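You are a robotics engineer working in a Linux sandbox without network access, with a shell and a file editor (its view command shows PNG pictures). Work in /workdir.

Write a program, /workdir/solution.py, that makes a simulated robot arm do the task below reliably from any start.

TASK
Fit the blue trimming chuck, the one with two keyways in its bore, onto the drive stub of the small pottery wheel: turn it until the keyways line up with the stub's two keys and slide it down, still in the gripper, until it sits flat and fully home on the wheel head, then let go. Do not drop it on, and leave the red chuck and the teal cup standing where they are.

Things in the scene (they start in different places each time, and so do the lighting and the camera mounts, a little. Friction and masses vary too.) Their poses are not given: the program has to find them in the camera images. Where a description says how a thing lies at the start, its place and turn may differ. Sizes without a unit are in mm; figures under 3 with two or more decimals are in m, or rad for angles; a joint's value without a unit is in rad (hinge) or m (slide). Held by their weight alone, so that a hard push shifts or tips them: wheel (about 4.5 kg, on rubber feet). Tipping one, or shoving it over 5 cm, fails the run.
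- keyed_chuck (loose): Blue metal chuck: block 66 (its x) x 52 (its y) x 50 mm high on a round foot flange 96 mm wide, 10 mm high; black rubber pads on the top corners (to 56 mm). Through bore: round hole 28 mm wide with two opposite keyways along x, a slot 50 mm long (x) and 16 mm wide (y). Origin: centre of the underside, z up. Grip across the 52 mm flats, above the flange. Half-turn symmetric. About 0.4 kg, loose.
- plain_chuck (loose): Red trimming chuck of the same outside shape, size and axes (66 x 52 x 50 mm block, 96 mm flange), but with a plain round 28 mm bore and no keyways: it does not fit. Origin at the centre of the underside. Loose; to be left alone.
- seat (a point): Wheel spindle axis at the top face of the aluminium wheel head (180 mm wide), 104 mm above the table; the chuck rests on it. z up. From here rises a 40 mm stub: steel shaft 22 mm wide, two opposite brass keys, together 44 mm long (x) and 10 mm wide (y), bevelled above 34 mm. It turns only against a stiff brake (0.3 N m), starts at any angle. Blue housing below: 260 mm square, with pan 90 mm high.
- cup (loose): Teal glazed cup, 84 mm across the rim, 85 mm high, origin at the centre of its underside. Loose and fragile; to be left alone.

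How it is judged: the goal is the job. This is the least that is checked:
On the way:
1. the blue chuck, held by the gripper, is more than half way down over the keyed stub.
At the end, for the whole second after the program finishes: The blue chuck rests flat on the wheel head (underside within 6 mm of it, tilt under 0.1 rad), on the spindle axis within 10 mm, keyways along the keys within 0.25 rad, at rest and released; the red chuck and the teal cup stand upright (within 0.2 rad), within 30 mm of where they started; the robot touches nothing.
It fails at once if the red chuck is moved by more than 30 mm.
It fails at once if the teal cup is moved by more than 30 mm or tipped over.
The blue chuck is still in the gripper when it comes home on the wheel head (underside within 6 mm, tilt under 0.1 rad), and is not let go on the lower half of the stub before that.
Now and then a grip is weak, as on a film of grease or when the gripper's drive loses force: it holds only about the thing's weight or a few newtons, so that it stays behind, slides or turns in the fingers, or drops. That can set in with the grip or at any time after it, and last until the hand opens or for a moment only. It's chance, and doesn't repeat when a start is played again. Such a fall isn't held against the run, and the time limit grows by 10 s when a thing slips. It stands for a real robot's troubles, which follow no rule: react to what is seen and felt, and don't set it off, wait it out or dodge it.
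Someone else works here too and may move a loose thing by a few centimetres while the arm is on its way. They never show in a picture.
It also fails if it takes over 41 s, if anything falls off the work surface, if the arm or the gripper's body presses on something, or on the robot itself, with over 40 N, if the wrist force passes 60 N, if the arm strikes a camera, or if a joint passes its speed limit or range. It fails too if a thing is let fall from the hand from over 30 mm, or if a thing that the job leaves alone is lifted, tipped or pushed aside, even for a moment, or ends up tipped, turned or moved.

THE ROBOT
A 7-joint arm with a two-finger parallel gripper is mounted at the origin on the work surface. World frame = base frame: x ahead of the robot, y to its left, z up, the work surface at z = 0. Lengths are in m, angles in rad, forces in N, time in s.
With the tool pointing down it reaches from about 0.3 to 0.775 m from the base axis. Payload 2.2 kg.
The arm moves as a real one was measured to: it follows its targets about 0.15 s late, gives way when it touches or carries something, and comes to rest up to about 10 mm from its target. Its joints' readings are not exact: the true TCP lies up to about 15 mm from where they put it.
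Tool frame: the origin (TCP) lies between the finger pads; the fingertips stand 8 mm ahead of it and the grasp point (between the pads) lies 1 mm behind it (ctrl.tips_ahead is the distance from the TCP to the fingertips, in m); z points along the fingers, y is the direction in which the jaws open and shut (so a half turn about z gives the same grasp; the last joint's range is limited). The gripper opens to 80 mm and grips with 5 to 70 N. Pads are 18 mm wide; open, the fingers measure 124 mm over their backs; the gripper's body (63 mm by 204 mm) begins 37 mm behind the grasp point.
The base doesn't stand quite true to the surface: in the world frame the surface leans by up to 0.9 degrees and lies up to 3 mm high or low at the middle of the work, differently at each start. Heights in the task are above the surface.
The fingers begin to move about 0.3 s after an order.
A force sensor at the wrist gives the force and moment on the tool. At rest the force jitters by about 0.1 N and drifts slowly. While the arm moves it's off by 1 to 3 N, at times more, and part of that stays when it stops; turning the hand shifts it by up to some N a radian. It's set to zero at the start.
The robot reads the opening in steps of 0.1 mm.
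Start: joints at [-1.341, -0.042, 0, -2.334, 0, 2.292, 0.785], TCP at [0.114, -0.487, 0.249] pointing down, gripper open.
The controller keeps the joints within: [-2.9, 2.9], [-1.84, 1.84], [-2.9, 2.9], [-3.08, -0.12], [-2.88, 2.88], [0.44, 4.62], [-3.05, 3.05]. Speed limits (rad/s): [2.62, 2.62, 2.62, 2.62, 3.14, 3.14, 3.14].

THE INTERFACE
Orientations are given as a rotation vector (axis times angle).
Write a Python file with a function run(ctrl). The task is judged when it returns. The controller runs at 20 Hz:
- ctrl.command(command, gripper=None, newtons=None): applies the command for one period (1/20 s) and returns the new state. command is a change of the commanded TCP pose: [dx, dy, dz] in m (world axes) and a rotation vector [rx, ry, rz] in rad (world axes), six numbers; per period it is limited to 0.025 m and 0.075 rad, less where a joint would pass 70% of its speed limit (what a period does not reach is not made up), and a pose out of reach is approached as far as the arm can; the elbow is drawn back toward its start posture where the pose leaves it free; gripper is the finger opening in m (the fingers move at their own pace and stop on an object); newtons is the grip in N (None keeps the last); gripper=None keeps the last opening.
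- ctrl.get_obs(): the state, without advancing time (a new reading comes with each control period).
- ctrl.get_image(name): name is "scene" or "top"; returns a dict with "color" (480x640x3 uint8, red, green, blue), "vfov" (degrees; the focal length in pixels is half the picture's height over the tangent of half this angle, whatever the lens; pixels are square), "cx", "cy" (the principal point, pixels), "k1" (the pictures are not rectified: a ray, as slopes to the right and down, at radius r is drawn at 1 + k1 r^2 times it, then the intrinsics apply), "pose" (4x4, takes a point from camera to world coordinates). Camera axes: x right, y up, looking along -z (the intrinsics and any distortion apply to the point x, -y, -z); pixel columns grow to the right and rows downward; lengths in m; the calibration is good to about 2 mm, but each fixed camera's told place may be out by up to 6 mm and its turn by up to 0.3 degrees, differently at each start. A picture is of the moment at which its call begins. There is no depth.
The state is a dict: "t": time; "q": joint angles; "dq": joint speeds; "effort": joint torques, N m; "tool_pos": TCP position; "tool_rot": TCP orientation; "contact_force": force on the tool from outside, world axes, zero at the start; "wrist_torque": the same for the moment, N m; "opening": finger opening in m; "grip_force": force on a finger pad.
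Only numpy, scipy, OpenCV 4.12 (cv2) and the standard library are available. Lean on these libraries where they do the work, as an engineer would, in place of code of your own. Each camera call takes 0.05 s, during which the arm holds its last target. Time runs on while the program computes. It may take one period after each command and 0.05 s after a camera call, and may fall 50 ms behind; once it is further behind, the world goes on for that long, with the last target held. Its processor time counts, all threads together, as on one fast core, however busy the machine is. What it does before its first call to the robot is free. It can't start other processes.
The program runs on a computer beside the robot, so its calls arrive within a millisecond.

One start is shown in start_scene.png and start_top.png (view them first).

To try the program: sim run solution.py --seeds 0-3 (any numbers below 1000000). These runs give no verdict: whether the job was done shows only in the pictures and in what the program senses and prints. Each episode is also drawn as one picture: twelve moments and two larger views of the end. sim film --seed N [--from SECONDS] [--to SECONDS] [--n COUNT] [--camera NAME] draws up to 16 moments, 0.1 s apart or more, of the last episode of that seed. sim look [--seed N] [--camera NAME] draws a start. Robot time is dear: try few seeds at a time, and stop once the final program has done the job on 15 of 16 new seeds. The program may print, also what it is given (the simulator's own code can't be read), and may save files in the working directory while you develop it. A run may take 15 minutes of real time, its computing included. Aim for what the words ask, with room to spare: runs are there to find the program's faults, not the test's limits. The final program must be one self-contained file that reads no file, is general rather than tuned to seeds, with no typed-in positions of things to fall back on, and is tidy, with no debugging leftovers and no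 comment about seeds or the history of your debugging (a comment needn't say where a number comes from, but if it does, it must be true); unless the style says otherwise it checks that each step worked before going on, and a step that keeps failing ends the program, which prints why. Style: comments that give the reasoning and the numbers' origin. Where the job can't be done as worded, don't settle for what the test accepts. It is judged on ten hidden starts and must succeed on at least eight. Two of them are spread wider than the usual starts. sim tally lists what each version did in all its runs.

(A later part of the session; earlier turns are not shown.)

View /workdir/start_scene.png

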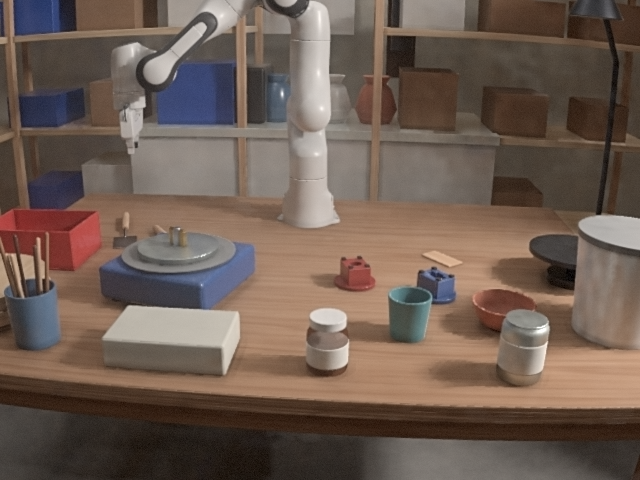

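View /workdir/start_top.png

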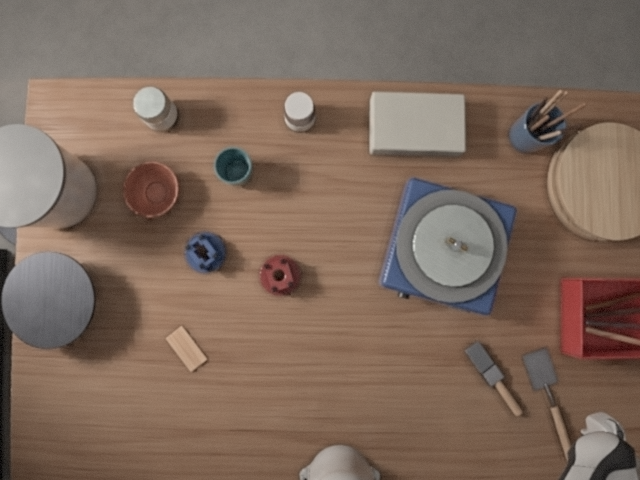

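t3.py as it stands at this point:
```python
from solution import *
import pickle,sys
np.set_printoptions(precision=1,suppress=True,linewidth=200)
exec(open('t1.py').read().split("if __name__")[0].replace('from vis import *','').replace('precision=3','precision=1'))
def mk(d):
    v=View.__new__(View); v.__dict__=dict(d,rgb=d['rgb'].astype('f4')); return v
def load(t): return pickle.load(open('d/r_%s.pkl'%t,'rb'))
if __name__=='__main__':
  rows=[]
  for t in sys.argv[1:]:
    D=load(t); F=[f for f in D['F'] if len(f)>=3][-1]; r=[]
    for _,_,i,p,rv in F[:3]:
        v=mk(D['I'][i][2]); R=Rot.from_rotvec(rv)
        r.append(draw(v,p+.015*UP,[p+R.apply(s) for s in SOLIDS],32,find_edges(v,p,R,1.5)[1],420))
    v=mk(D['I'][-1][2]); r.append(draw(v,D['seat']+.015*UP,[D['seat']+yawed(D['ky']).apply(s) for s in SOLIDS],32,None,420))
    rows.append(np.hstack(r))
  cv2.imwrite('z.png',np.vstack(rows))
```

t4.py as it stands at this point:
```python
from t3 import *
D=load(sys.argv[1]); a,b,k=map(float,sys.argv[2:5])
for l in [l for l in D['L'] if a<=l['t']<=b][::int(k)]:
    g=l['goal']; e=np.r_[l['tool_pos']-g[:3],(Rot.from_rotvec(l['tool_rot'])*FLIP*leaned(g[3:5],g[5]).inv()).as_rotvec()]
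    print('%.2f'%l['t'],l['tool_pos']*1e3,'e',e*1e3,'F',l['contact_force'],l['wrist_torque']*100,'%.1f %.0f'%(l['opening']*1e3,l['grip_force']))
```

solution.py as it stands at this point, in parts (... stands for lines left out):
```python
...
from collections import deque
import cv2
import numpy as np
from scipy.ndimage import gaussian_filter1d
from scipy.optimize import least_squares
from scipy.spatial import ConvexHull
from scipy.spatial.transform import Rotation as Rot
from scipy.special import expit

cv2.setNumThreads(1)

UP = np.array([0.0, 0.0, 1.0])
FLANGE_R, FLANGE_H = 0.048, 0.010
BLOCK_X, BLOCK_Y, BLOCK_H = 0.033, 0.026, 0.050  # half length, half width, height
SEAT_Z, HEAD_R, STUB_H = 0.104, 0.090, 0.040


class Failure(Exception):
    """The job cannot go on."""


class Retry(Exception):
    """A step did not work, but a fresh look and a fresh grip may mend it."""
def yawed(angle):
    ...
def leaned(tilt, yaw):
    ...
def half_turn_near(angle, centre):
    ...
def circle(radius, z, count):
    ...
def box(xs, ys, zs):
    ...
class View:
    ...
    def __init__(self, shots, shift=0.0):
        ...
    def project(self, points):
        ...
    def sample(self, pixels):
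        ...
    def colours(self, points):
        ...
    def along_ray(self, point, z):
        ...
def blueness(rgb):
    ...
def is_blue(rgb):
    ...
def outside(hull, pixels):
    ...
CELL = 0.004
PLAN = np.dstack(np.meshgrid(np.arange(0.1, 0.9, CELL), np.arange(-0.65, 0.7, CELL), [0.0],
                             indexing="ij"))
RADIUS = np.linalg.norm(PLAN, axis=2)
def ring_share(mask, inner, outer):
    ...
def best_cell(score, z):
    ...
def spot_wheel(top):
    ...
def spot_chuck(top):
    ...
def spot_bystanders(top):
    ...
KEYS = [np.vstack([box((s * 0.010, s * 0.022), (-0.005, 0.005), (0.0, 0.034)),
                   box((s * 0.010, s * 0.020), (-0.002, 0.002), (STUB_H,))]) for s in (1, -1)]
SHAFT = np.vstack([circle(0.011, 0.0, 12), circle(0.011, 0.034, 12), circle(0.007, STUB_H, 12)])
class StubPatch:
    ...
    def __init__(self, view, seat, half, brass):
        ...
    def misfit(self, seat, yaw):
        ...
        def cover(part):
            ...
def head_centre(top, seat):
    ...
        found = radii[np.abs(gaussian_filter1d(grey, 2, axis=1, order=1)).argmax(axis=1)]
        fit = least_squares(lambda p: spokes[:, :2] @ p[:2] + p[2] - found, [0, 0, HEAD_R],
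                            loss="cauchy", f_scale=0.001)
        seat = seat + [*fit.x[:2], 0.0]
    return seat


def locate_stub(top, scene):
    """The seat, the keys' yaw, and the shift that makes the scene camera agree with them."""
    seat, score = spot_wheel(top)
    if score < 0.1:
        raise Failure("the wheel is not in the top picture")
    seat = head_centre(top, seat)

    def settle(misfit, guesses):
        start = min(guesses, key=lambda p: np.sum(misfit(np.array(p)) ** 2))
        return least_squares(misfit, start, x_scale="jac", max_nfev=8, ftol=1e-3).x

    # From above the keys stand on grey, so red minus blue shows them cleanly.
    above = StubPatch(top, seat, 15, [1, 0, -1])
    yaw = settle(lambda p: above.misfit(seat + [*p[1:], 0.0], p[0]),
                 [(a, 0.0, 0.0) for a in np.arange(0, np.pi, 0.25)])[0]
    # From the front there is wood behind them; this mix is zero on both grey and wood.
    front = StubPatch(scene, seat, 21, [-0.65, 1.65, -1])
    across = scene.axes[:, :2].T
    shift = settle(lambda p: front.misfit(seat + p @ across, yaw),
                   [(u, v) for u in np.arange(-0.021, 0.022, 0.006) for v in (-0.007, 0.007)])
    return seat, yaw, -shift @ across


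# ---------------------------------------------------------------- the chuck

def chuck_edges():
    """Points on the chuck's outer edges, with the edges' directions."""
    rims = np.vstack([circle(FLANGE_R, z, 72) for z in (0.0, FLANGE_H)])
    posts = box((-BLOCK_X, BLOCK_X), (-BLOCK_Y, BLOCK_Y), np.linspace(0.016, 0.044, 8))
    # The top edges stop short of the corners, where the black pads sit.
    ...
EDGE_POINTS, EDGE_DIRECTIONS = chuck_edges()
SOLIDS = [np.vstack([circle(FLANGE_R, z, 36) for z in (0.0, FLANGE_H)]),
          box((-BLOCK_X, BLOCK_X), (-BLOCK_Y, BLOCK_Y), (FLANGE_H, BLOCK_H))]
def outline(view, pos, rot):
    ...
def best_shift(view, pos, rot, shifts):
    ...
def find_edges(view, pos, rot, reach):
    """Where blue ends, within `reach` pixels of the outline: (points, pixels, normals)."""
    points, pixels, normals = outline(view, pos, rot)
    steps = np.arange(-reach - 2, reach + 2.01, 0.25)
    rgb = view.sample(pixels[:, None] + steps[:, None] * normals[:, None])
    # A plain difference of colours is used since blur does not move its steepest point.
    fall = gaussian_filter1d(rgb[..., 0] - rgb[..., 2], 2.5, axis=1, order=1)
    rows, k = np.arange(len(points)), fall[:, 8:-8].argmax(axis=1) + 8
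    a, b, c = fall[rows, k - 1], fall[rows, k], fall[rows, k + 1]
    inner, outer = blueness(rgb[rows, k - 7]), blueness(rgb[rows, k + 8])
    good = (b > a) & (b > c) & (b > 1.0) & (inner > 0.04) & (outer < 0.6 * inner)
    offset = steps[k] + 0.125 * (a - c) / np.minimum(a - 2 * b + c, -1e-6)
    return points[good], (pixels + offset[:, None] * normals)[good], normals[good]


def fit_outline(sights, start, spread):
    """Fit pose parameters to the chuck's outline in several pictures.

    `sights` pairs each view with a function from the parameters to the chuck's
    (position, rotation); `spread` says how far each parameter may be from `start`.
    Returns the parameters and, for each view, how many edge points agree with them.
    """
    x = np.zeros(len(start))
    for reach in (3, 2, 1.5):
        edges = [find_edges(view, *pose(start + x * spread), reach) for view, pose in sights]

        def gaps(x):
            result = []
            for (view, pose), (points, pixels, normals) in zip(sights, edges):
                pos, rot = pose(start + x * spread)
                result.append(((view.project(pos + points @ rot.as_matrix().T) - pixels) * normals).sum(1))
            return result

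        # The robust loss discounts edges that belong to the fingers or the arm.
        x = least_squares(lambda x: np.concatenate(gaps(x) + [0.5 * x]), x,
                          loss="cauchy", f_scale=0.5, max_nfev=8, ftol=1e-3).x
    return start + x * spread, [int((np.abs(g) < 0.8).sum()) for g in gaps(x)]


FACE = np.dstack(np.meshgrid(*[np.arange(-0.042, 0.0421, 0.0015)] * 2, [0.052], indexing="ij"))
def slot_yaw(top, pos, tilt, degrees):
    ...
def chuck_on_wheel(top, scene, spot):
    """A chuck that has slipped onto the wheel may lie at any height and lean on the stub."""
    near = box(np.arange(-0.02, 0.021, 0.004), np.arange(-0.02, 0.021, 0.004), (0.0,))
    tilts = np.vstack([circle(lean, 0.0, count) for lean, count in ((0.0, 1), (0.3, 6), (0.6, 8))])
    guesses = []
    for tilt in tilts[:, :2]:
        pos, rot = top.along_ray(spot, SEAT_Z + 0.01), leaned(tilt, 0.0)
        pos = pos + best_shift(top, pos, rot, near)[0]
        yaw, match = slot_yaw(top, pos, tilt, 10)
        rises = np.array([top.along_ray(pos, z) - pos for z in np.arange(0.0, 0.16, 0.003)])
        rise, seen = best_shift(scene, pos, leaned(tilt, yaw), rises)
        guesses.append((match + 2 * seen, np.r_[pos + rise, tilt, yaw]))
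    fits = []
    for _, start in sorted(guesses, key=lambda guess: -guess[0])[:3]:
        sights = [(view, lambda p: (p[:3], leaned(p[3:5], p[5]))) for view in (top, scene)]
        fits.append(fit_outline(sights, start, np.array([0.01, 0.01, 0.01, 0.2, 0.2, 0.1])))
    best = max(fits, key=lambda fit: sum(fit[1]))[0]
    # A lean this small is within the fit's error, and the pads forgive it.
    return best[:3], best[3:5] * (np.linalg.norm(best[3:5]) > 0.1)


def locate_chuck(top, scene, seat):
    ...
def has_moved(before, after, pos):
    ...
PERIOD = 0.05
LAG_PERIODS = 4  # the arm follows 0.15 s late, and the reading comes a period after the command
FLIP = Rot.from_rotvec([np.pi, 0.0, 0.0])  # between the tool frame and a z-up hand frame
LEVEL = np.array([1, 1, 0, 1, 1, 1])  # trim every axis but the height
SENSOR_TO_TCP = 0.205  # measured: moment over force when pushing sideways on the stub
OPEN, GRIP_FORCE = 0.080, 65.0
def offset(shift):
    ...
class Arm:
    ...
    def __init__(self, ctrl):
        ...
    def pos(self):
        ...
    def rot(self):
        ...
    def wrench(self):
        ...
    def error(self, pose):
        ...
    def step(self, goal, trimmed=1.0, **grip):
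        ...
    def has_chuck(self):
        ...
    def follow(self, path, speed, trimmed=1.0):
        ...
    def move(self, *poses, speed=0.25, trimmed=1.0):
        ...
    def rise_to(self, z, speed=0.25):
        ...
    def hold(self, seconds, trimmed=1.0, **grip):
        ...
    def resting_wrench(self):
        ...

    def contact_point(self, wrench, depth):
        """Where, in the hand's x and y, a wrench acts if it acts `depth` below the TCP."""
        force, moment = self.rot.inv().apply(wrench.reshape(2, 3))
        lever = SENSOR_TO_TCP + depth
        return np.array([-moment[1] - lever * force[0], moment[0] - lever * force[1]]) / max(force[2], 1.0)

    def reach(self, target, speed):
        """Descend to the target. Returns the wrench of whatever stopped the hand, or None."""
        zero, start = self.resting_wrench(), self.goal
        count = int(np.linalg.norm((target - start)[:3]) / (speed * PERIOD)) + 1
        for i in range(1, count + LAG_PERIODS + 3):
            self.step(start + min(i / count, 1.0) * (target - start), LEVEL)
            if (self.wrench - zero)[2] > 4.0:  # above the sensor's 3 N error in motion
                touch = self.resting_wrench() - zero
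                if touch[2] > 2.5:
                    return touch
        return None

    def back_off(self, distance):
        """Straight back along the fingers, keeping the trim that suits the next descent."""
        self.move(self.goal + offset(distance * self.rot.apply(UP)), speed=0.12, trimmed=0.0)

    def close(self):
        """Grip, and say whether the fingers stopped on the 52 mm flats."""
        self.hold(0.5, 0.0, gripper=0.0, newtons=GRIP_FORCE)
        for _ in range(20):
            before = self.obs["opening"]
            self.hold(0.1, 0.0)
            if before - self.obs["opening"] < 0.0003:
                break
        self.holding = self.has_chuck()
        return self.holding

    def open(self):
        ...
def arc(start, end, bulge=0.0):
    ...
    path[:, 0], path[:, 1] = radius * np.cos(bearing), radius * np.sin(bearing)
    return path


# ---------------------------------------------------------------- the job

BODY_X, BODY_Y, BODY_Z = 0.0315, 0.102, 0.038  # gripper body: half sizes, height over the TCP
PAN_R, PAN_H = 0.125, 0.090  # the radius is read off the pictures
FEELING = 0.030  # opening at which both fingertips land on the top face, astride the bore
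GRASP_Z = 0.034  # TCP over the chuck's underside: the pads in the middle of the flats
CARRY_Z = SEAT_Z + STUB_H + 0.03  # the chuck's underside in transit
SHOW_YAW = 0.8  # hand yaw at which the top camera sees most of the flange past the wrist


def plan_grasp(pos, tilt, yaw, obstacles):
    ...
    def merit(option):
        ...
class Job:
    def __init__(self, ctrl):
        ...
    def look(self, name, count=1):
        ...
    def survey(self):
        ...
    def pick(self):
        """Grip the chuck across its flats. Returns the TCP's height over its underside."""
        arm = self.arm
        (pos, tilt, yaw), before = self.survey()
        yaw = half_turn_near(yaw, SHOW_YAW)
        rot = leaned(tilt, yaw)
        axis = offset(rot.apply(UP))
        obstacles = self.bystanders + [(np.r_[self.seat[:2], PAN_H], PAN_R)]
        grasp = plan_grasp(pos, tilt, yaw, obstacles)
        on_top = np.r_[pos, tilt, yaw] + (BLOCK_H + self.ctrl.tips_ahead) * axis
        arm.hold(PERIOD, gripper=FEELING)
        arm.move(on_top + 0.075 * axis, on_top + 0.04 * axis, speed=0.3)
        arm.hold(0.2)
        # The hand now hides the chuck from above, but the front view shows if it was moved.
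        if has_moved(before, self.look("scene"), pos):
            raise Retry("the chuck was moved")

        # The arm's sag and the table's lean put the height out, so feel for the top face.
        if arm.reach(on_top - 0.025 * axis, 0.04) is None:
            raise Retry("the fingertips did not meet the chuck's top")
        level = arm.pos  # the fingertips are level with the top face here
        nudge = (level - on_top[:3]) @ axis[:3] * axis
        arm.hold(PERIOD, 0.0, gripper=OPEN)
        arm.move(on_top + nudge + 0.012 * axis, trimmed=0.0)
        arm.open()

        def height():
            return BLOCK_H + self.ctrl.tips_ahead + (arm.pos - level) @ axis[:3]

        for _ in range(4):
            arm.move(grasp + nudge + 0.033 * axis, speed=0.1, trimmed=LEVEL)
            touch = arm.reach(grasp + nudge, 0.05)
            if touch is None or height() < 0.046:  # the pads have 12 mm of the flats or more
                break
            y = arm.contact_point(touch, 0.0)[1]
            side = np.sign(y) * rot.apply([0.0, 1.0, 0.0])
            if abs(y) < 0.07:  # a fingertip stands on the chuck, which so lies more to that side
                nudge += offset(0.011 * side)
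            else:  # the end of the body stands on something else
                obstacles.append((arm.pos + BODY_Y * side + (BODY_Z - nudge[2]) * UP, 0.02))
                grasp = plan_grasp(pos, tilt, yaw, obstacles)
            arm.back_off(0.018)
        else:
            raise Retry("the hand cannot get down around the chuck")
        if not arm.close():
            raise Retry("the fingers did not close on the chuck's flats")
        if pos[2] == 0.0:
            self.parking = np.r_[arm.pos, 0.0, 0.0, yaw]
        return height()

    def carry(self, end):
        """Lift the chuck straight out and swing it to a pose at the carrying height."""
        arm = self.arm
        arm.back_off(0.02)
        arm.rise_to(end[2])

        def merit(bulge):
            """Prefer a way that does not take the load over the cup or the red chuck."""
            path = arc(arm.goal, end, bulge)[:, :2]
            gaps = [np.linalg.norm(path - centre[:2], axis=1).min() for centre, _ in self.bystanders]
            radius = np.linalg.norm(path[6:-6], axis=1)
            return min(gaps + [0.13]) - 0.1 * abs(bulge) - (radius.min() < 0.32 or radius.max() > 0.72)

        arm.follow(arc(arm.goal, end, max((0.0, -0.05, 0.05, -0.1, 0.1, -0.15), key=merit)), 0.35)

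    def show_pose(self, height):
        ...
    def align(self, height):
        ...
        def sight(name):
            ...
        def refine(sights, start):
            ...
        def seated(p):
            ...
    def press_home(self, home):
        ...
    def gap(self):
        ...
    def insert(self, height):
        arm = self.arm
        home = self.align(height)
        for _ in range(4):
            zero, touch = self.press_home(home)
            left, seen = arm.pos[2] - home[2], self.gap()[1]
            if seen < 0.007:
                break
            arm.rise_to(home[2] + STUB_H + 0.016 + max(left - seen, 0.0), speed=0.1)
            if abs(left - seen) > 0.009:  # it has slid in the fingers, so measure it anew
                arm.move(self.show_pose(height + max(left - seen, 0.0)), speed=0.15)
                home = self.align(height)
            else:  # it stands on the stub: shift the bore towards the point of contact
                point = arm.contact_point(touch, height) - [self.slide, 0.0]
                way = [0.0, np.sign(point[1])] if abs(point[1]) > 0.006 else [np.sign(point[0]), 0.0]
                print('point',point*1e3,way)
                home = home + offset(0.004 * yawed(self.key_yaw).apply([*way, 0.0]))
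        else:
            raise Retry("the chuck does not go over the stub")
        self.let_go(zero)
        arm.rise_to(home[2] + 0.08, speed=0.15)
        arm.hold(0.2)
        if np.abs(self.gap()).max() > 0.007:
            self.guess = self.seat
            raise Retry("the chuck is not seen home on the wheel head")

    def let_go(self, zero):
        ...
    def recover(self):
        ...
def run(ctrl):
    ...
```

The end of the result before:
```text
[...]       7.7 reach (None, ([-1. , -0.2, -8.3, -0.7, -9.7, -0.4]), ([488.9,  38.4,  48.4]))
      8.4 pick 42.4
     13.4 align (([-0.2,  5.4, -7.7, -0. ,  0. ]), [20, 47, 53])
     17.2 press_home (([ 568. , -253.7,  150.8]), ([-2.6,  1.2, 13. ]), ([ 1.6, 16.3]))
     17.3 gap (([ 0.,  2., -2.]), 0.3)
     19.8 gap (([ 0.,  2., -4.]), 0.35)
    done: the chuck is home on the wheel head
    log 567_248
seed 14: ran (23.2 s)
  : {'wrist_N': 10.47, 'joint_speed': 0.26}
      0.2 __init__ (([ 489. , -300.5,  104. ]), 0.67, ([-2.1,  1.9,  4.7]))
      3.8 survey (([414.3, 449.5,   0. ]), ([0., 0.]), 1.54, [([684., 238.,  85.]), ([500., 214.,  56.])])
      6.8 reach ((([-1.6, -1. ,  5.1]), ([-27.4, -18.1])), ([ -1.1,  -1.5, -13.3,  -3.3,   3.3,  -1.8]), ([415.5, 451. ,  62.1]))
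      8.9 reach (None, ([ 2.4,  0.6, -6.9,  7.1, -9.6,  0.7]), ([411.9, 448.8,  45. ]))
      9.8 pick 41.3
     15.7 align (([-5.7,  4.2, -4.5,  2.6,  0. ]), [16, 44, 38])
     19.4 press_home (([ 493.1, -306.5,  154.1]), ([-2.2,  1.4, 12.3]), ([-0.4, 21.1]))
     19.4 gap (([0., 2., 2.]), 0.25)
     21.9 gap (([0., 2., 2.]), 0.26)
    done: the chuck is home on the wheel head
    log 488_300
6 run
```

```bash
cd /workdir; cat > t7.py <<'E'
from t3 import *
rows=[]
for t in sys.argv[1:]:
    D=load(t); S=[mk(i[2]) for i in D['I'] if i[0]=='scene']; seat=D['seat']; R=yawed(D['ky']); S[0].eye=S[1].eye
    rows.append(np.hstack([draw(S[0],seat,[seat+R.apply(k) for k in KEYS]+[seat+circle(.09,0,60)],50,None,500)]+[draw(v,seat,[seat+R.apply(k) for k in SOLIDS],50,None,500) for v in S[-2:]]))
cv2.imwrite('z.png',np.vstack(rows))
E
python3 t7.py 469_221 383_281; python3 t4.py 469_221 16 20 3;python3 t4.py 567_248 17 19.5 2
```

View /workdir/z.png

```text
16.00 [ 467.7 -228.6  212.1] e [ -1.8   0.6   4.8  -9.8 -14.9   3.4] F [ 0.4  0.5 -4.1] [ 1.6 -0.1  0.6] 51.7 65
16.20 [ 473.2 -231.8  210.4] e [  3.7  -2.6   3.1 -12.  -15.  -14.6] F [ 0.3 -0.3 -4.6] [ 1.  -4.9 -0.5] 51.7 65
16.35 [ 474.  -231.8  209.4] e [  4.5  -3.8   5.1 -11.4 -13.7 -17.5] F [ 0.  -0.1 -4.5] [1.4 1.7 0.1] 51.7 65
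16.50 [ 474.2 -230.6  207.9] e [  4.7  -2.6   6.6  -9.9 -11.3 -15.6] F [ 0.1  0.3 -4.5] [ 3.6 -2.   0.5] 51.7 65
16.65 [ 472.8 -229.6  204.6] e [  3.3  -1.6   6.3  -6.3  -4.  -15.1] F [-0.   0.4 -4.7] [ 1.7 -3.6  0.2] 51.7 65
16.80 [ 470.3 -228.4  201.1] e [  0.8  -0.5   5.8  -2.4   3.4 -15.2] F [-0.3 -0.1 -4.6] [ 0.  -5.1  1.5] 51.7 65
16.95 [ 468.1 -227.4  198.5] e [ -1.3   0.6   6.2   0.7   8.6 -10.9] F [-0.1  0.2 -4.8] [-0.  -4.9 -0.4] 51.7 65
17.10 [ 466.8 -227.1  196.3] e [-2.6  0.9  5.   3.  12.7 -3.1] F [-0.2  0.1 -5.1] [ 0.5 -5.5  0.3] 51.7 65
17.25 [ 466.4 -227.   195.1] e [-3.   0.9  3.8  4.4 14.7  2.9] F [-0.3  0.1 -4.8] [-1.4 -6.4 -0.1] 51.7 65
17.40 [ 466.5 -227.   195.1] e [-2.9  1.   3.8  4.8 14.4  5.3] F [-0.7 -0.  -4.9] [-0.8 -6.4  1. ] 51.7 65
17.55 [ 467.7 -227.3  195.5] e [-1.8  0.7  4.2  2.8  9.3  5.6] F [-0.   0.2 -4.9] [-0.6 -6.2  0.9] 51.7 65
17.70 [ 469.1 -228.   196.1] e [-0.3 -0.   5.8 -0.2  2.3  5.5] F [-0.2 -0.4 -4.3] [ 0.1 -6.7  0.6] 51.7 65
17.85 [ 469.9 -228.5  195.5] e [ 0.5 -0.6  8.2 -1.7 -1.1  5.2] F [-0.8 -0.4 -4.8] [-1.2 -4.7  0.4] 51.7 65
18.00 [ 470.2 -228.8  192.4] e [ 0.8 -0.8  8.1 -1.6 -0.5  5.2] F [ 0.2 -0.3 -3.8] [ 0.1 -5.8  1. ] 51.7 65
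18.15 [ 470.3 -228.8  188.8] e [ 0.8 -0.8  7.5 -1.   1.3  5.3] F [-0.1 -0.7 -4.8] [ 0.  -4.3  0.6] 51.7 65
18.30 [ 470.  -228.6  185.7] e [ 0.5 -0.6  7.4 -0.7  2.   5.4] F [ 0.4  0.3 -4.8] [-0.2 -5.3  0. ] 51.7 65
18.45 [ 469.5 -228.2  182.9] e [ 0.  -0.2  7.6 -0.2  1.3  4.7] F [-0.  -0.  -4.8] [ 1.7 -5.5 -0.3] 51.7 65
18.60 [ 469.1 -227.9  180. ] e [-0.4  0.1  7.7  0.3  0.   3.6] F [-0.5 -0.4 -4.3] [ 1.4 -4.  -1.1] 51.7 65
18.75 [ 469.1 -227.8  177.1] e [-0.4  0.2  7.8  0.5 -0.9  2.8] F [-0.5  0.2 -4.3] [ 1.2 -3.5 -0.3] 51.7 65
18.90 [ 469.2 -227.9  174. ] e [-0.2  0.1  9.9  0.5 -1.2  2.4] F [-0.5 -0.1 -4.4] [ 0.5 -5.4 -0.2] 51.7 65
19.05 [ 469.2 -227.9  169.3] e [-0.2  0.1 10.5  0.6 -0.7  2.4] F [-0.1  0.2 -4.3] [ 0.8 -4.5  1. ] 51.7 65
19.20 [ 469.3 -227.9  163.6] e [-0.2  0.  10.   0.6  0.2  2.5] F [-0.6  0.7 -4.6] [-0.8 -3.2  0.2] 51.7 65
19.35 [ 469.5 -228.1  158.2] e [ 0.1 -0.1  9.8  0.4  0.5  2.4] F [ 0.3  0.3 -4.5] [-0.1 -6.   0.3] 51.7 65
19.50 [ 470.5 -228.4  155.4] e [ 1.2 -0.5 12.4 -1.  -3.7  1.5] F [-0.7  0.1 -1. ] [12.1 -4.3  3.1] 51.7 65
19.65 [ 470.8 -228.5  155. ] e [ 1.7 -0.6 17.2 -1.8 -7.9  0.3] F [-2.3  0.6  5.3] [42.6 10.4  7.9] 51.7 65
19.85 [ 471.1 -228.7  154.7] e [  2.7  -0.8  19.5  -2.7 -13.5  -1.9] F [-3.5  1.4 11.6] [80.5 26.9 15.1] 51.7 65
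20.00 [ 471.2 -228.8  154.7] e [  2.8  -0.8  16.8  -2.6 -14.8  -2.5] F [-3.5  1.3 11.1] [76.1 26.8 13.3] 51.7 65
17.00 [ 568.  -253.6  153.1] e [ 0.3 -0.1 11.8 -3.  -1.9 -2.7] F [-0.3  0.4  4.3] [ 4.5 38.8  3.5] 51.7 39
17.10 [ 568.  -253.6  152.6] e [ 0.3 -0.1 13.3 -3.6 -3.  -2.7] F [-0.4 -0.1  4.2] [-5.5 35.2  4.1] 51.8 39
17.20 [ 568.  -253.6  151.1] e [ 0.4 -0.1 13.8 -4.  -3.7 -2.7] F [-0.2  0.   4.5] [-5.4 33.2  3. ] 51.8 39
17.35 [ 568.  -253.7  150.8] e [ 0.4 -0.2 13.5 -4.1 -4.  -2.7] F [-1.4  0.9  9.2] [15.5 82.1  4.7] 51.6 65
17.45 [ 568.  -253.6  150.8] e [ 0.4 -0.2 11.5 -4.1 -4.  -2.7] F [-1.7  0.9  9. ] [15.1 82.2  4.7] 51.6 65
17.55 [ 568.  -253.7  150.8] e [ 0.4 -0.2  9.5 -4.1 -4.  -2.7] F [-1.7  0.9  9.3] [15.5 83.2  3.9] 51.6 65
17.65 [ 568.  -253.7  150.9] e [ 0.4 -0.2  7.5 -4.1 -4.1 -2.7] F [-2.   1.1  9. ] [18.4 89.2  4.2] 51.6 65
17.75 [ 568.1 -253.7  150.9] e [ 0.5 -0.2  5.6 -4.1 -4.1 -2.7] F [-2.1  1.1  7.5] [18.9 91.8  5.5] 51.6 65
17.85 [ 568.1 -253.7  151. ] e [ 0.5 -0.2  3.6 -4.2 -4.2 -2.6] F [-2.2  1.   5.9] [17.9 87.5  4.2] 51.6 65
17.95 [ 568.1 -253.7  151. ] e [ 0.5 -0.2  2.7 -4.2 -4.3 -2.7] F [-1.9  1.   4.1] [15.9 82.5  5.3] 51.6 65
18.05 [ 568.1 -253.7  151. ] e [ 0.5 -0.2  2.7 -4.2 -4.4 -2.7] F [-1.9  0.8  3.8] [15.  83.9  5.7] 51.6 65
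18.15 [ 568.1 -253.7  151. ] e [ 0.5 -0.2  2.7 -4.2 -4.4 -2.7] F [-1.9  1.   3.8] [15.  81.3  4.7] 51.6 65
18.25 [ 568.2 -253.8  151.1] e [ 0.6 -0.3  2.8 -4.4 -4.8 -2.7] F [ 0.6  0.1 -0.3] [-1.   6.5  2.1] 53.9 0
18.35 [ 568.3 -253.8  151.2] e [ 0.7 -0.3  2.8 -4.6 -5.1 -2.7] F [ 0.9  0.5 -0.1] [-1.5  3.8  2.8] 62.5 0
18.45 [ 568.3 -253.8  151.1] e [ 0.7 -0.3  2.8 -4.6 -5.1 -2.7] F [ 0.9  0.2 -0. ] [-2.2  4.1  3. ] 72.3 0
18.55 [ 568.3 -253.8  151.1] e [ 0.7 -0.3  2.7 -4.6 -5.1 -2.7] F [ 1.   0.1 -0.1] [-1.6  4.2  2. ] 78.9 0
18.65 [ 568.3 -253.8  151.2] e [ 0.7 -0.3  1.  -4.6 -5.2 -2.7] F [ 0.9 -0.2 -0. ] [-2.9  4.4  3. ] 79.8 0
18.75 [ 568.5 -253.9  151.3] e [ 0.9 -0.4 -4.7 -4.8 -5.6 -2.7] F [ 0.7  0.2 -0.3] [-2.5  6.8  2.4] 80.0 0
18.85 [ 570.1 -254.6  153.2] e [  2.5  -1.1 -13.6  -6.5  -9.4  -2.6] F [ 0.8 -0.7 -0.7] [-2.6  5.7  3.3] 80.0 0
18.95 [ 573.3 -256.   159.2] e [  5.7  -2.5 -21.3 -11.1 -20.1  -2.7] F [ 1.5 -0.4 -1.7] [-1.   9.7  2.8] 80.0 0
19.05 [ 576.5 -257.3  170.8] e [  8.9  -3.9 -24.  -16.9 -33.6  -2.6] F [ 1.5 -0.8 -0.4] [-2.4  6.   2.8] 80.0 0
19.15 [ 577.5 -257.7  186.4] e [  9.9  -4.2 -22.6 -18.8 -39.1  -2.6] F [ 0.6  1.3 -1. ] [-1.6  7.1  3.2] 80.0 0
19.25 [ 577.3 -257.5  203. ] e [  9.7  -4.  -18.6 -19.2 -41.1  -2.6] F [0.5 0.1 1.2] [0.7 8.3 3.3] 80.0 0
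19.35 [ 576.5 -257.   217.9] e [  8.9  -3.6 -12.  -18.9 -41.6  -2.6] F [1.7 0.2 2.3] [0.5 9.4 3.3] 80.0 0
19.45 [ 575.6 -256.6  229.1] e [  8.   -3.1  -4.4 -18.3 -41.1  -2.6] F [ 0.4 -0.1  0.6] [-0.1  9.1  2.1] 80.0 0
```

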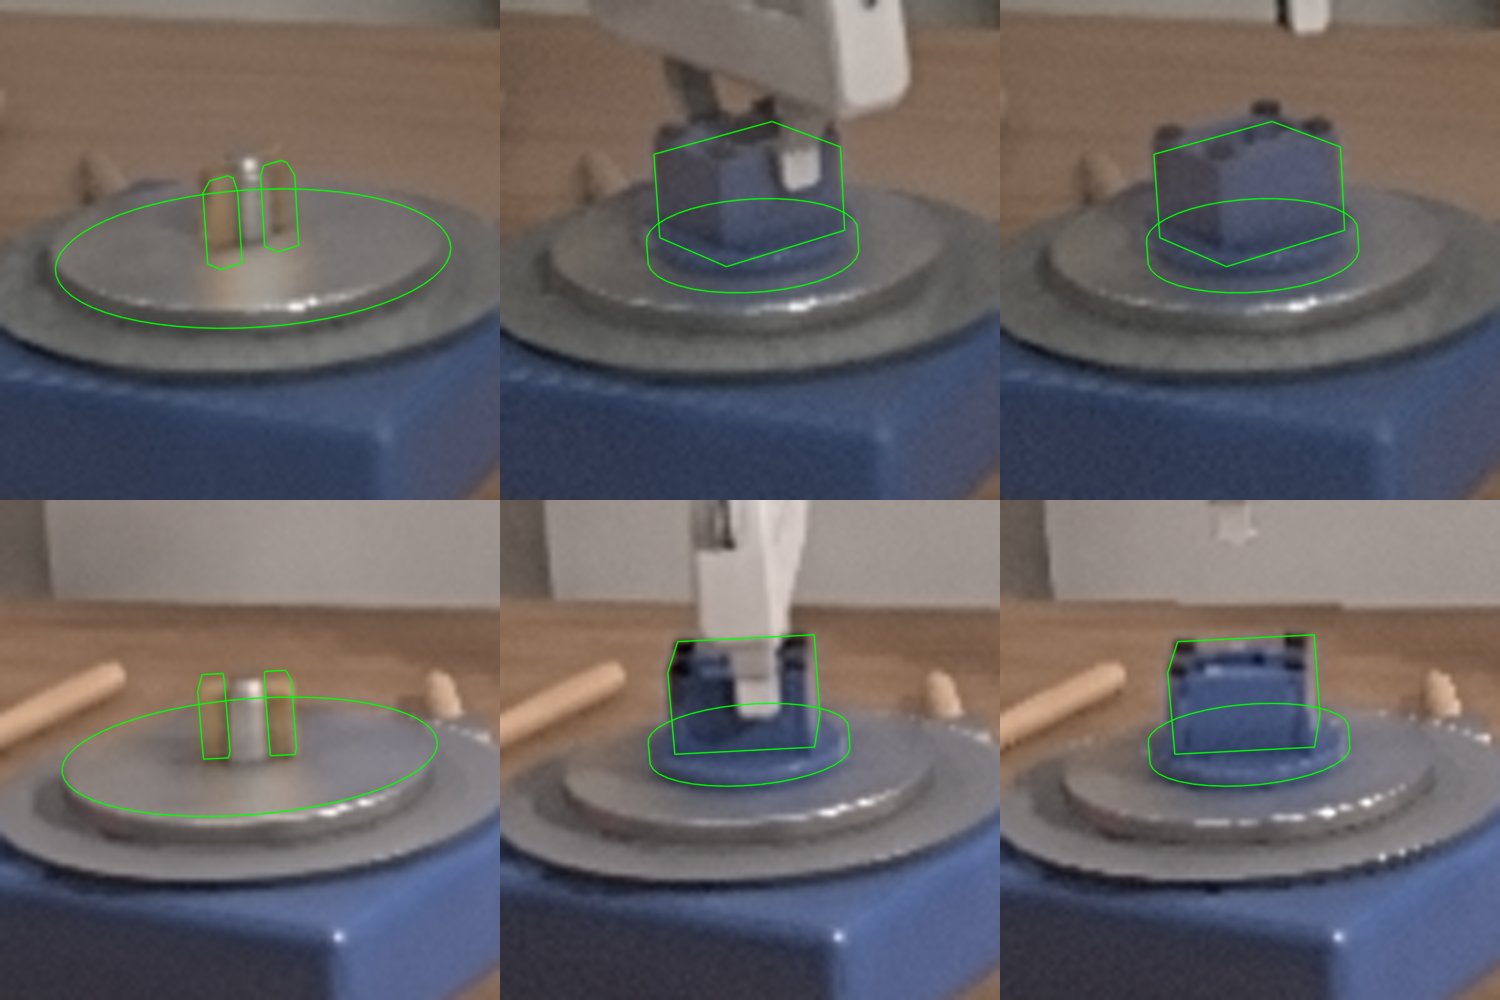

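```bash
cd /workdir; cat > t8.py <<'E'
from t3 import *
import glob
for f in sorted(glob.glob('d/r_*')):
    D=load(f[4:-4]); L=[l for l in D['L'] if abs(l['opening']-.052)<.0012 and l['grip_force']>3]
    w=[(round(l['t'],2),round(l['grip_force'])) for l in L if l['grip_force']<58]; print(f,w[:4],w[-2:],len(w))
# pan geometry
sp=circle(1.,0,90); rows=[]
def rim(view,seat,R,z,chan,sel,sign):
    pts=(np.r_[seat[:2],z]+R*sp)[sel]; across=view.axes[:,:2].T; p=np.zeros(2)
    px=view.project(pts); t=view.project(pts+.001*np.cross(UP,sp[sel]))-px; n=t[:,::-1]*[-1,1]/np.linalg.norm(t,axis=1)[:,None]
    n*=np.sign(((px-view.project(np.r_[seat[:2],z]))*n).sum(1))[:,None]
    k=view.focal/((seat-view.eye)@view.axes[:,2])
    for reach in (6,2.5,1.5):
        st=np.arange(-reach,reach+.01,.2)
        g=view.sample(px[:,None]+p+st[:,None]*n[:,None])@chan
        d=gaussian_filter1d(g,3,axis=1,order=1); d=np.abs(d) if sign==0 else d
        o=st[d.argmax(1)]+n@p
        f=least_squares(lambda q:n@q-o,p,loss='cauchy',f_scale=.5); p=f.x
    return -(p/k)@across*1e3,np.median(np.abs(f.fun))*10
for f in sorted(glob.glob('d/r_*')):
    D=load(f[4:-4]); top=mk(D['I'][0][2]); sc=mk(D['I'][1][2]); sc2=mk([i for i in D['I'] if i[0]=='scene'][1][2]); seat=D['seat']
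    rad=np.arange(.105,.14,.0005); g=top.colours(np.r_[seat[:2],.09]+sp[:,None]*rad[:,None])@[-1,0,1]; d=gaussian_filter1d(g,2,axis=1,order=1); r=rad[d.argmax(1)]
    q=least_squares(lambda p:sp[:,:2]@p[:2]+p[2]-r,[0,0,.12],loss='cauchy',f_scale=.001).x
    a=rim(sc2,seat,.09,SEAT_Z,np.ones(3),slice(None),0); b=rim(sc2,seat,.123,.085,np.array([-1,0,1]),sp[:,0]>-.2,1)
    print(f,q*1e3,'brass',(sc2.eye-sc.eye)*1e3,'head',a[0],'%.1f'%a[1],'pan',b[0],'%.1f'%b[1],[e[2]*1e3 for e in D['E'] if e[0]=='probe'])
E
python3 t8.py
```

```text
d/r_383_281.pkl [] [] 0
d/r_397_322.pkl [(8.8, 38), (8.85, 34)] [(8.8, 38), (8.85, 34)] 2
d/r_428_174.pkl [] [] 0
d/r_469_221.pkl [] [] 0
d/r_475_169.pkl [] [] 0
d/r_476_233.pkl [] [] 0
d/r_488_300.pkl [] [] 0
d/r_509_266.pkl [] [] 0
d/r_519_191.pkl [] [] 0
d/r_526_190.pkl [] [] 0
d/r_537_286.pkl [] [] 0
d/r_546_73.pkl [] [] 0
d/r_567_248.pkl [(8.5, 42), (8.55, 39), (8.6, 39), (8.65, 39)] [(17.15, 39), (17.2, 39)] 172
d/r_568_284.pkl [] [] 0
d/r_576_250.pkl [] [] 0
d/r_383_281.pkl [ -0.   -0.7 126.2] brass [-0.   6.4 -1.6] head [-1.1 -1.7  3.1] 4.4 pan [-1.8 -0.7  4.6] 1.3 []
d/r_397_322.pkl [ -0.1  -0.6 125.5] brass [-2.5 -2.1  6.4] head [-0.5 -1.4  1.4] 3.4 pan [-0.2 -0.9  0.7] 1.3 []
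d/r_428_174.pkl [ -0.2  -0.4 126. ] brass [-1.3 -3.3  4.6] head [-0.6  1.2  1.5] 3.8 pan [-0.2 -2.1  1.1] 2.3 [array([-2.4, -0.2,  0. ])]
d/r_469_221.pkl [  0.1  -0.6 125.7] brass [-4.4 -1.3 10.9] head [ 2.6  2.  -6.7] 3.2 pan [ 2.6  1.  -6.6] 1.0 []
d/r_475_169.pkl [ -0.   -0.8 126.5] brass [-0.2  1.   0.3] head [-0.3 -0.2  0.9] 4.6 pan [-0.2 -0.3  0.6] 1.4 [array([ 0.4, -0.7,  0. ])]
d/r_476_233.pkl [  0.1  -0.3 124.9] brass [-1.9  8.6  3. ] head [ 0.3 -1.5 -0.3] 4.0 pan [-0.1  0.3  0.1] 1.3 [array([-0.3, -1.1,  0. ])]
d/r_488_300.pkl [ -0.2  -0.5 126.4] brass [-2.1  1.9  4.7] head [ 0.6  0.8 -1.6] 2.6 pan [ 1.  -0.7 -2.3] 1.1 []
d/r_509_266.pkl [  0.3  -0.1 126.2] brass [ 0.3 -2.1 -0.3] head [-0.  -1.   0.4] 4.3 pan [ 0.2 -4.4  0.6] 1.8 []
d/r_519_191.pkl [ -0.1  -0.1 125.7] brass [-1.9 -5.1  5.8] head [ 0.2 -0.8 -0.2] 3.2 pan [ 0.5  0.4 -1.2] 1.3 []
d/r_526_190.pkl [ -0.5  -0.4 125.7] brass [-3.8 11.2  8.1] head [ 0.3 -0.3 -0.7] 3.6 pan [ 0.1 -0.5 -0.2] 2.0 []
d/r_537_286.pkl [  0.1  -0.4 125.7] brass [ 2.1  5.4 -6.8] head [-0.2 -1.6  1. ] 5.3 pan [-0.8 -1.1  2.4] 1.0 [array([ 0.4, -0.9,  0. ])]
d/r_546_73.pkl [  0.4  -0.3 125.5] brass [ 2.  -5.6 -3.8] head [-0.6 -0.5  1.7] 2.9 pan [-0.5  0.6  1.2] 1.8 [array([ 0.3, -1.5,  0. ])]
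d/r_567_248.pkl [ -0.2  -0.4 125.8] brass [ 0.4 -1.2 -0.9] head [-1.   0.4  2.5] 4.9 pan [-1.2 -0.1  3.1] 1.3 []
d/r_568_284.pkl [  0.2  -0.1 125.7] brass [ 3.  -1.3 -7. ] head [ 0.3  0.2 -0.6] 3.3 pan [ 0.2  0.8 -0.6] 1.4 []
d/r_576_250.pkl [ -0.4  -0.8 125.5] brass [-1.4 -3.7  4.2] head [ 0.  -0.9  0.1] 3.1 pan [-0.4  0.1  0.9] 1.6 []
```

```bash
cd /workdir; python3 - <<'E'
s=open('solution.py').read()
def rep(a,b):
    global s
    assert s.count(a)==1,(s.count(a),a); s=s.replace(a,b)
def between(a,b,new):
    global s
    i=s.index(a); j=s.index(b,i) if b else len(s); s=s[:i]+new+s[j:]
rep("PAN_R, PAN_H = 0.125, 0.090  # the radius is read off the pictures\n","")
rep("0.104, 0.090, 0.040\n","0.104, 0.090, 0.040\nPAN_R, PAN_H = 0.126, 0.090  # the radius is measured in the top pictures\n")
rep("def locate_stub(",'''def pan_drop(scene, seat):
    """How far below its expected place the front view shows the pan's near edge, in m."""
    rim = circle(PAN_R, PAN_H - 0.004, 90)  # the lower edge of its lip, measured in the pictures
    rim = rim[rim[:, 0] > 0.75 * PAN_R] + seat * [1, 1, 0]
    drops = np.arange(-0.025, 0.025, 0.0005)
    rgb = scene.colours(rim[:, None] + drops[:, None] * scene.axes[:, 1])
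    rise = gaussian_filter1d(rgb[..., 2] - rgb[..., 0], 3, axis=1, order=1)  # grey, then blue
    return drops[rise.mean(axis=0).argmax()]


def locate_stub(''')
between("    front = StubPatch(scene","# ---------------------------------------------------------------- the chuck",'''    right, down = scene.axes[:, 0], scene.axes[:, 1]
    # The keys' reflection in the head blurs their height, which the pan gives instead.
    seen = seat + pan_drop(scene, seat) * down
    front = StubPatch(scene, seen, 21, [-0.65, 1.65, -1])
    aside = settle(lambda p: front.misfit(seen + p[0] * right, yaw),
                   np.arange(-0.024, 0.025, 0.003)[:, None])[0]
    return seat, yaw, seat - seen - aside * right


''')
between("    def reach(self, target","    def back_off",'''    def reach(self, target, speed):
        """Descend along the fingers to the target. Returns the wrench that stopped it, or None."""
        zero = self.resting_wrench()
        axis = leaned(target[3:5], target[5]).apply(UP)
        ahead = (self.goal - target)[:3] @ axis
        coast = speed * LAG_PERIODS * PERIOD
        # Friction keeps the hand up to 10 mm behind its command, so the reading says when to stop.
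        while (self.pos - target[:3]) @ axis > coast and ahead > -0.02:
            ahead -= speed * PERIOD
            self.step(target + offset(ahead * axis), LEVEL)
            if (self.wrench - zero)[2] > 4.0:  # above the sensor's 3 N error in motion
                touch = self.resting_wrench() - zero
                if touch[2] > 2.5:
                    return touch
        return None

''')
rep("on_top - 0.025 * axis","on_top - 0.028 * axis")
rep('''        if not arm.close():
            raise Retry("the fingers did not close on the chuck's flats")
        if pos[2] == 0.0:
            self.parking = np.r_[arm.pos, 0.0, 0.0, yaw]
        return height()
''','''        arm.close()
        gripped, held_at = arm.goal, height()
        if pos[2] == 0.0:
            self.parking = np.r_[arm.pos, 0.0, 0.0, yaw]
        arm.back_off(0.022)
        if arm.obs["grip_force"] < 0.8 * GRIP_FORCE:
            print("the grip feels weak: setting the chuck back and gripping again")
            arm.reach(gripped - 0.015 * axis, 0.05)
            arm.open()
            arm.close()
            held_at = height()
            arm.back_off(0.022)
        return held_at
''')
rep('''        self.holding = self.has_chuck()
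        return self.holding
''','''        if not self.has_chuck():
            raise Retry("the fingers did not close on the chuck's flats")
        self.holding = True
''')
rep('"""Grip, and say whether the fingers stopped on the 52 mm flats."""','"""Grip, and check that the fingers stopped on the 52 mm flats."""')
rep("        arm.back_off(0.02)\n        arm.rise_to(end[2])","        arm.rise_to(end[2], speed=0.2)")
rep('"""Lift the chuck straight out and swing','"""Lift the chuck and swing')
rep("            if seen < 0.007:\n","            # Either may err by a few mm; a chuck that stands on the stub is 34 mm up or more.\n            if seen < 0.006 or max(seen, left) < 0.012:\n")
rep("np.abs(self.gap()).max() > 0.007","np.abs(self.gap()).max() > 0.009")
open('solution.py','w').write(s)
E
cat > t9.py <<'E'
from t3 import *
import glob,solution as S
src=open('solution.py').read()
for name,sub in [('base',[]),('dark',[("(inner > 0.04) & (outer < 0.6 * inner)","(inner > (0.04 if view.eye[2]>1 else -0.06)) & (outer < inner-0.07)")])]:
  t=src
  for a,b in sub: assert a in t; t=t.replace(a,b)
  G={}; exec(t,G); print(name)
  for f in sorted(glob.glob('d/r_*')):
    D=load(f[4:-4]); P=[e for e in D['E'] if e[0]=='probe']
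    if not P: continue
    sh=np.zeros(3); s0=mk(D['I'][1][2]); seat,ky,sh=locate_stub(mk(D['I'][0][2]),s0)
    F=[x for x in D['F'] if len(x)==3][-1]; sg=[]; h=.043
    for _,_,i,p,rv in F:
        n,o,v=D['I'][i]; v=mk(v)
        if n=='scene': v.eye=s0.eye+sh
        def pose(p,tcp=o['tool_pos'],hand=Rot.from_rotvec(o['tool_rot'])*FLIP): return tcp+p[:3]+hand.apply([p[3],0,-h]),hand
        sg.append((v,pose))
    st=np.r_[F[2][3]-sg[2][1](np.zeros(4))[0],0]
    for k in range(2): st,c=G['fit_outline'](sg,st,np.full(4,.01))
    home=seat-st[:3]-yawed(D['ky']).apply([st[3],0,-h])
    print(f,sh*1e3,((P[0][1][:3]+P[0][2])-home)[:2]*1e3,c)
E
python3 t9.py
```

```text
base
d/r_428_174.pkl [-1.7 -3.3  5.7] [-1.8 -0.2] [33, 40, 44]
d/r_475_169.pkl [-0.4 -0.   0.9] [ 1.9 -1.4] [21, 36, 40]
d/r_476_233.pkl [-2.1  8.5  3.5] [-0.1 -1.2] [21, 45, 53]
d/r_537_286.pkl [ 1.3  5.1 -4.7] [ 0.5 -0.8] [17, 46, 41]
d/r_546_73.pkl [ 1.4 -5.8 -2.2] [-25.1  -5.2] [2, 35, 43]
dark
d/r_428_174.pkl [-1.7 -3.3  5.7] [-1.4 -0.4] [34, 49, 55]
d/r_475_169.pkl [-0.4 -0.   0.9] [ 1.1 -0.7] [21, 42, 51]
d/r_476_233.pkl [-2.1  8.5  3.5] [-0.1 -1.1] [21, 47, 52]
d/r_537_286.pkl [ 1.3  5.1 -4.7] [-1.2  2.7] [16, 53, 50]
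d/r_546_73.pkl [ 1.4 -5.8 -2.2] [-0.1  0.4] [40, 43, 52]
```

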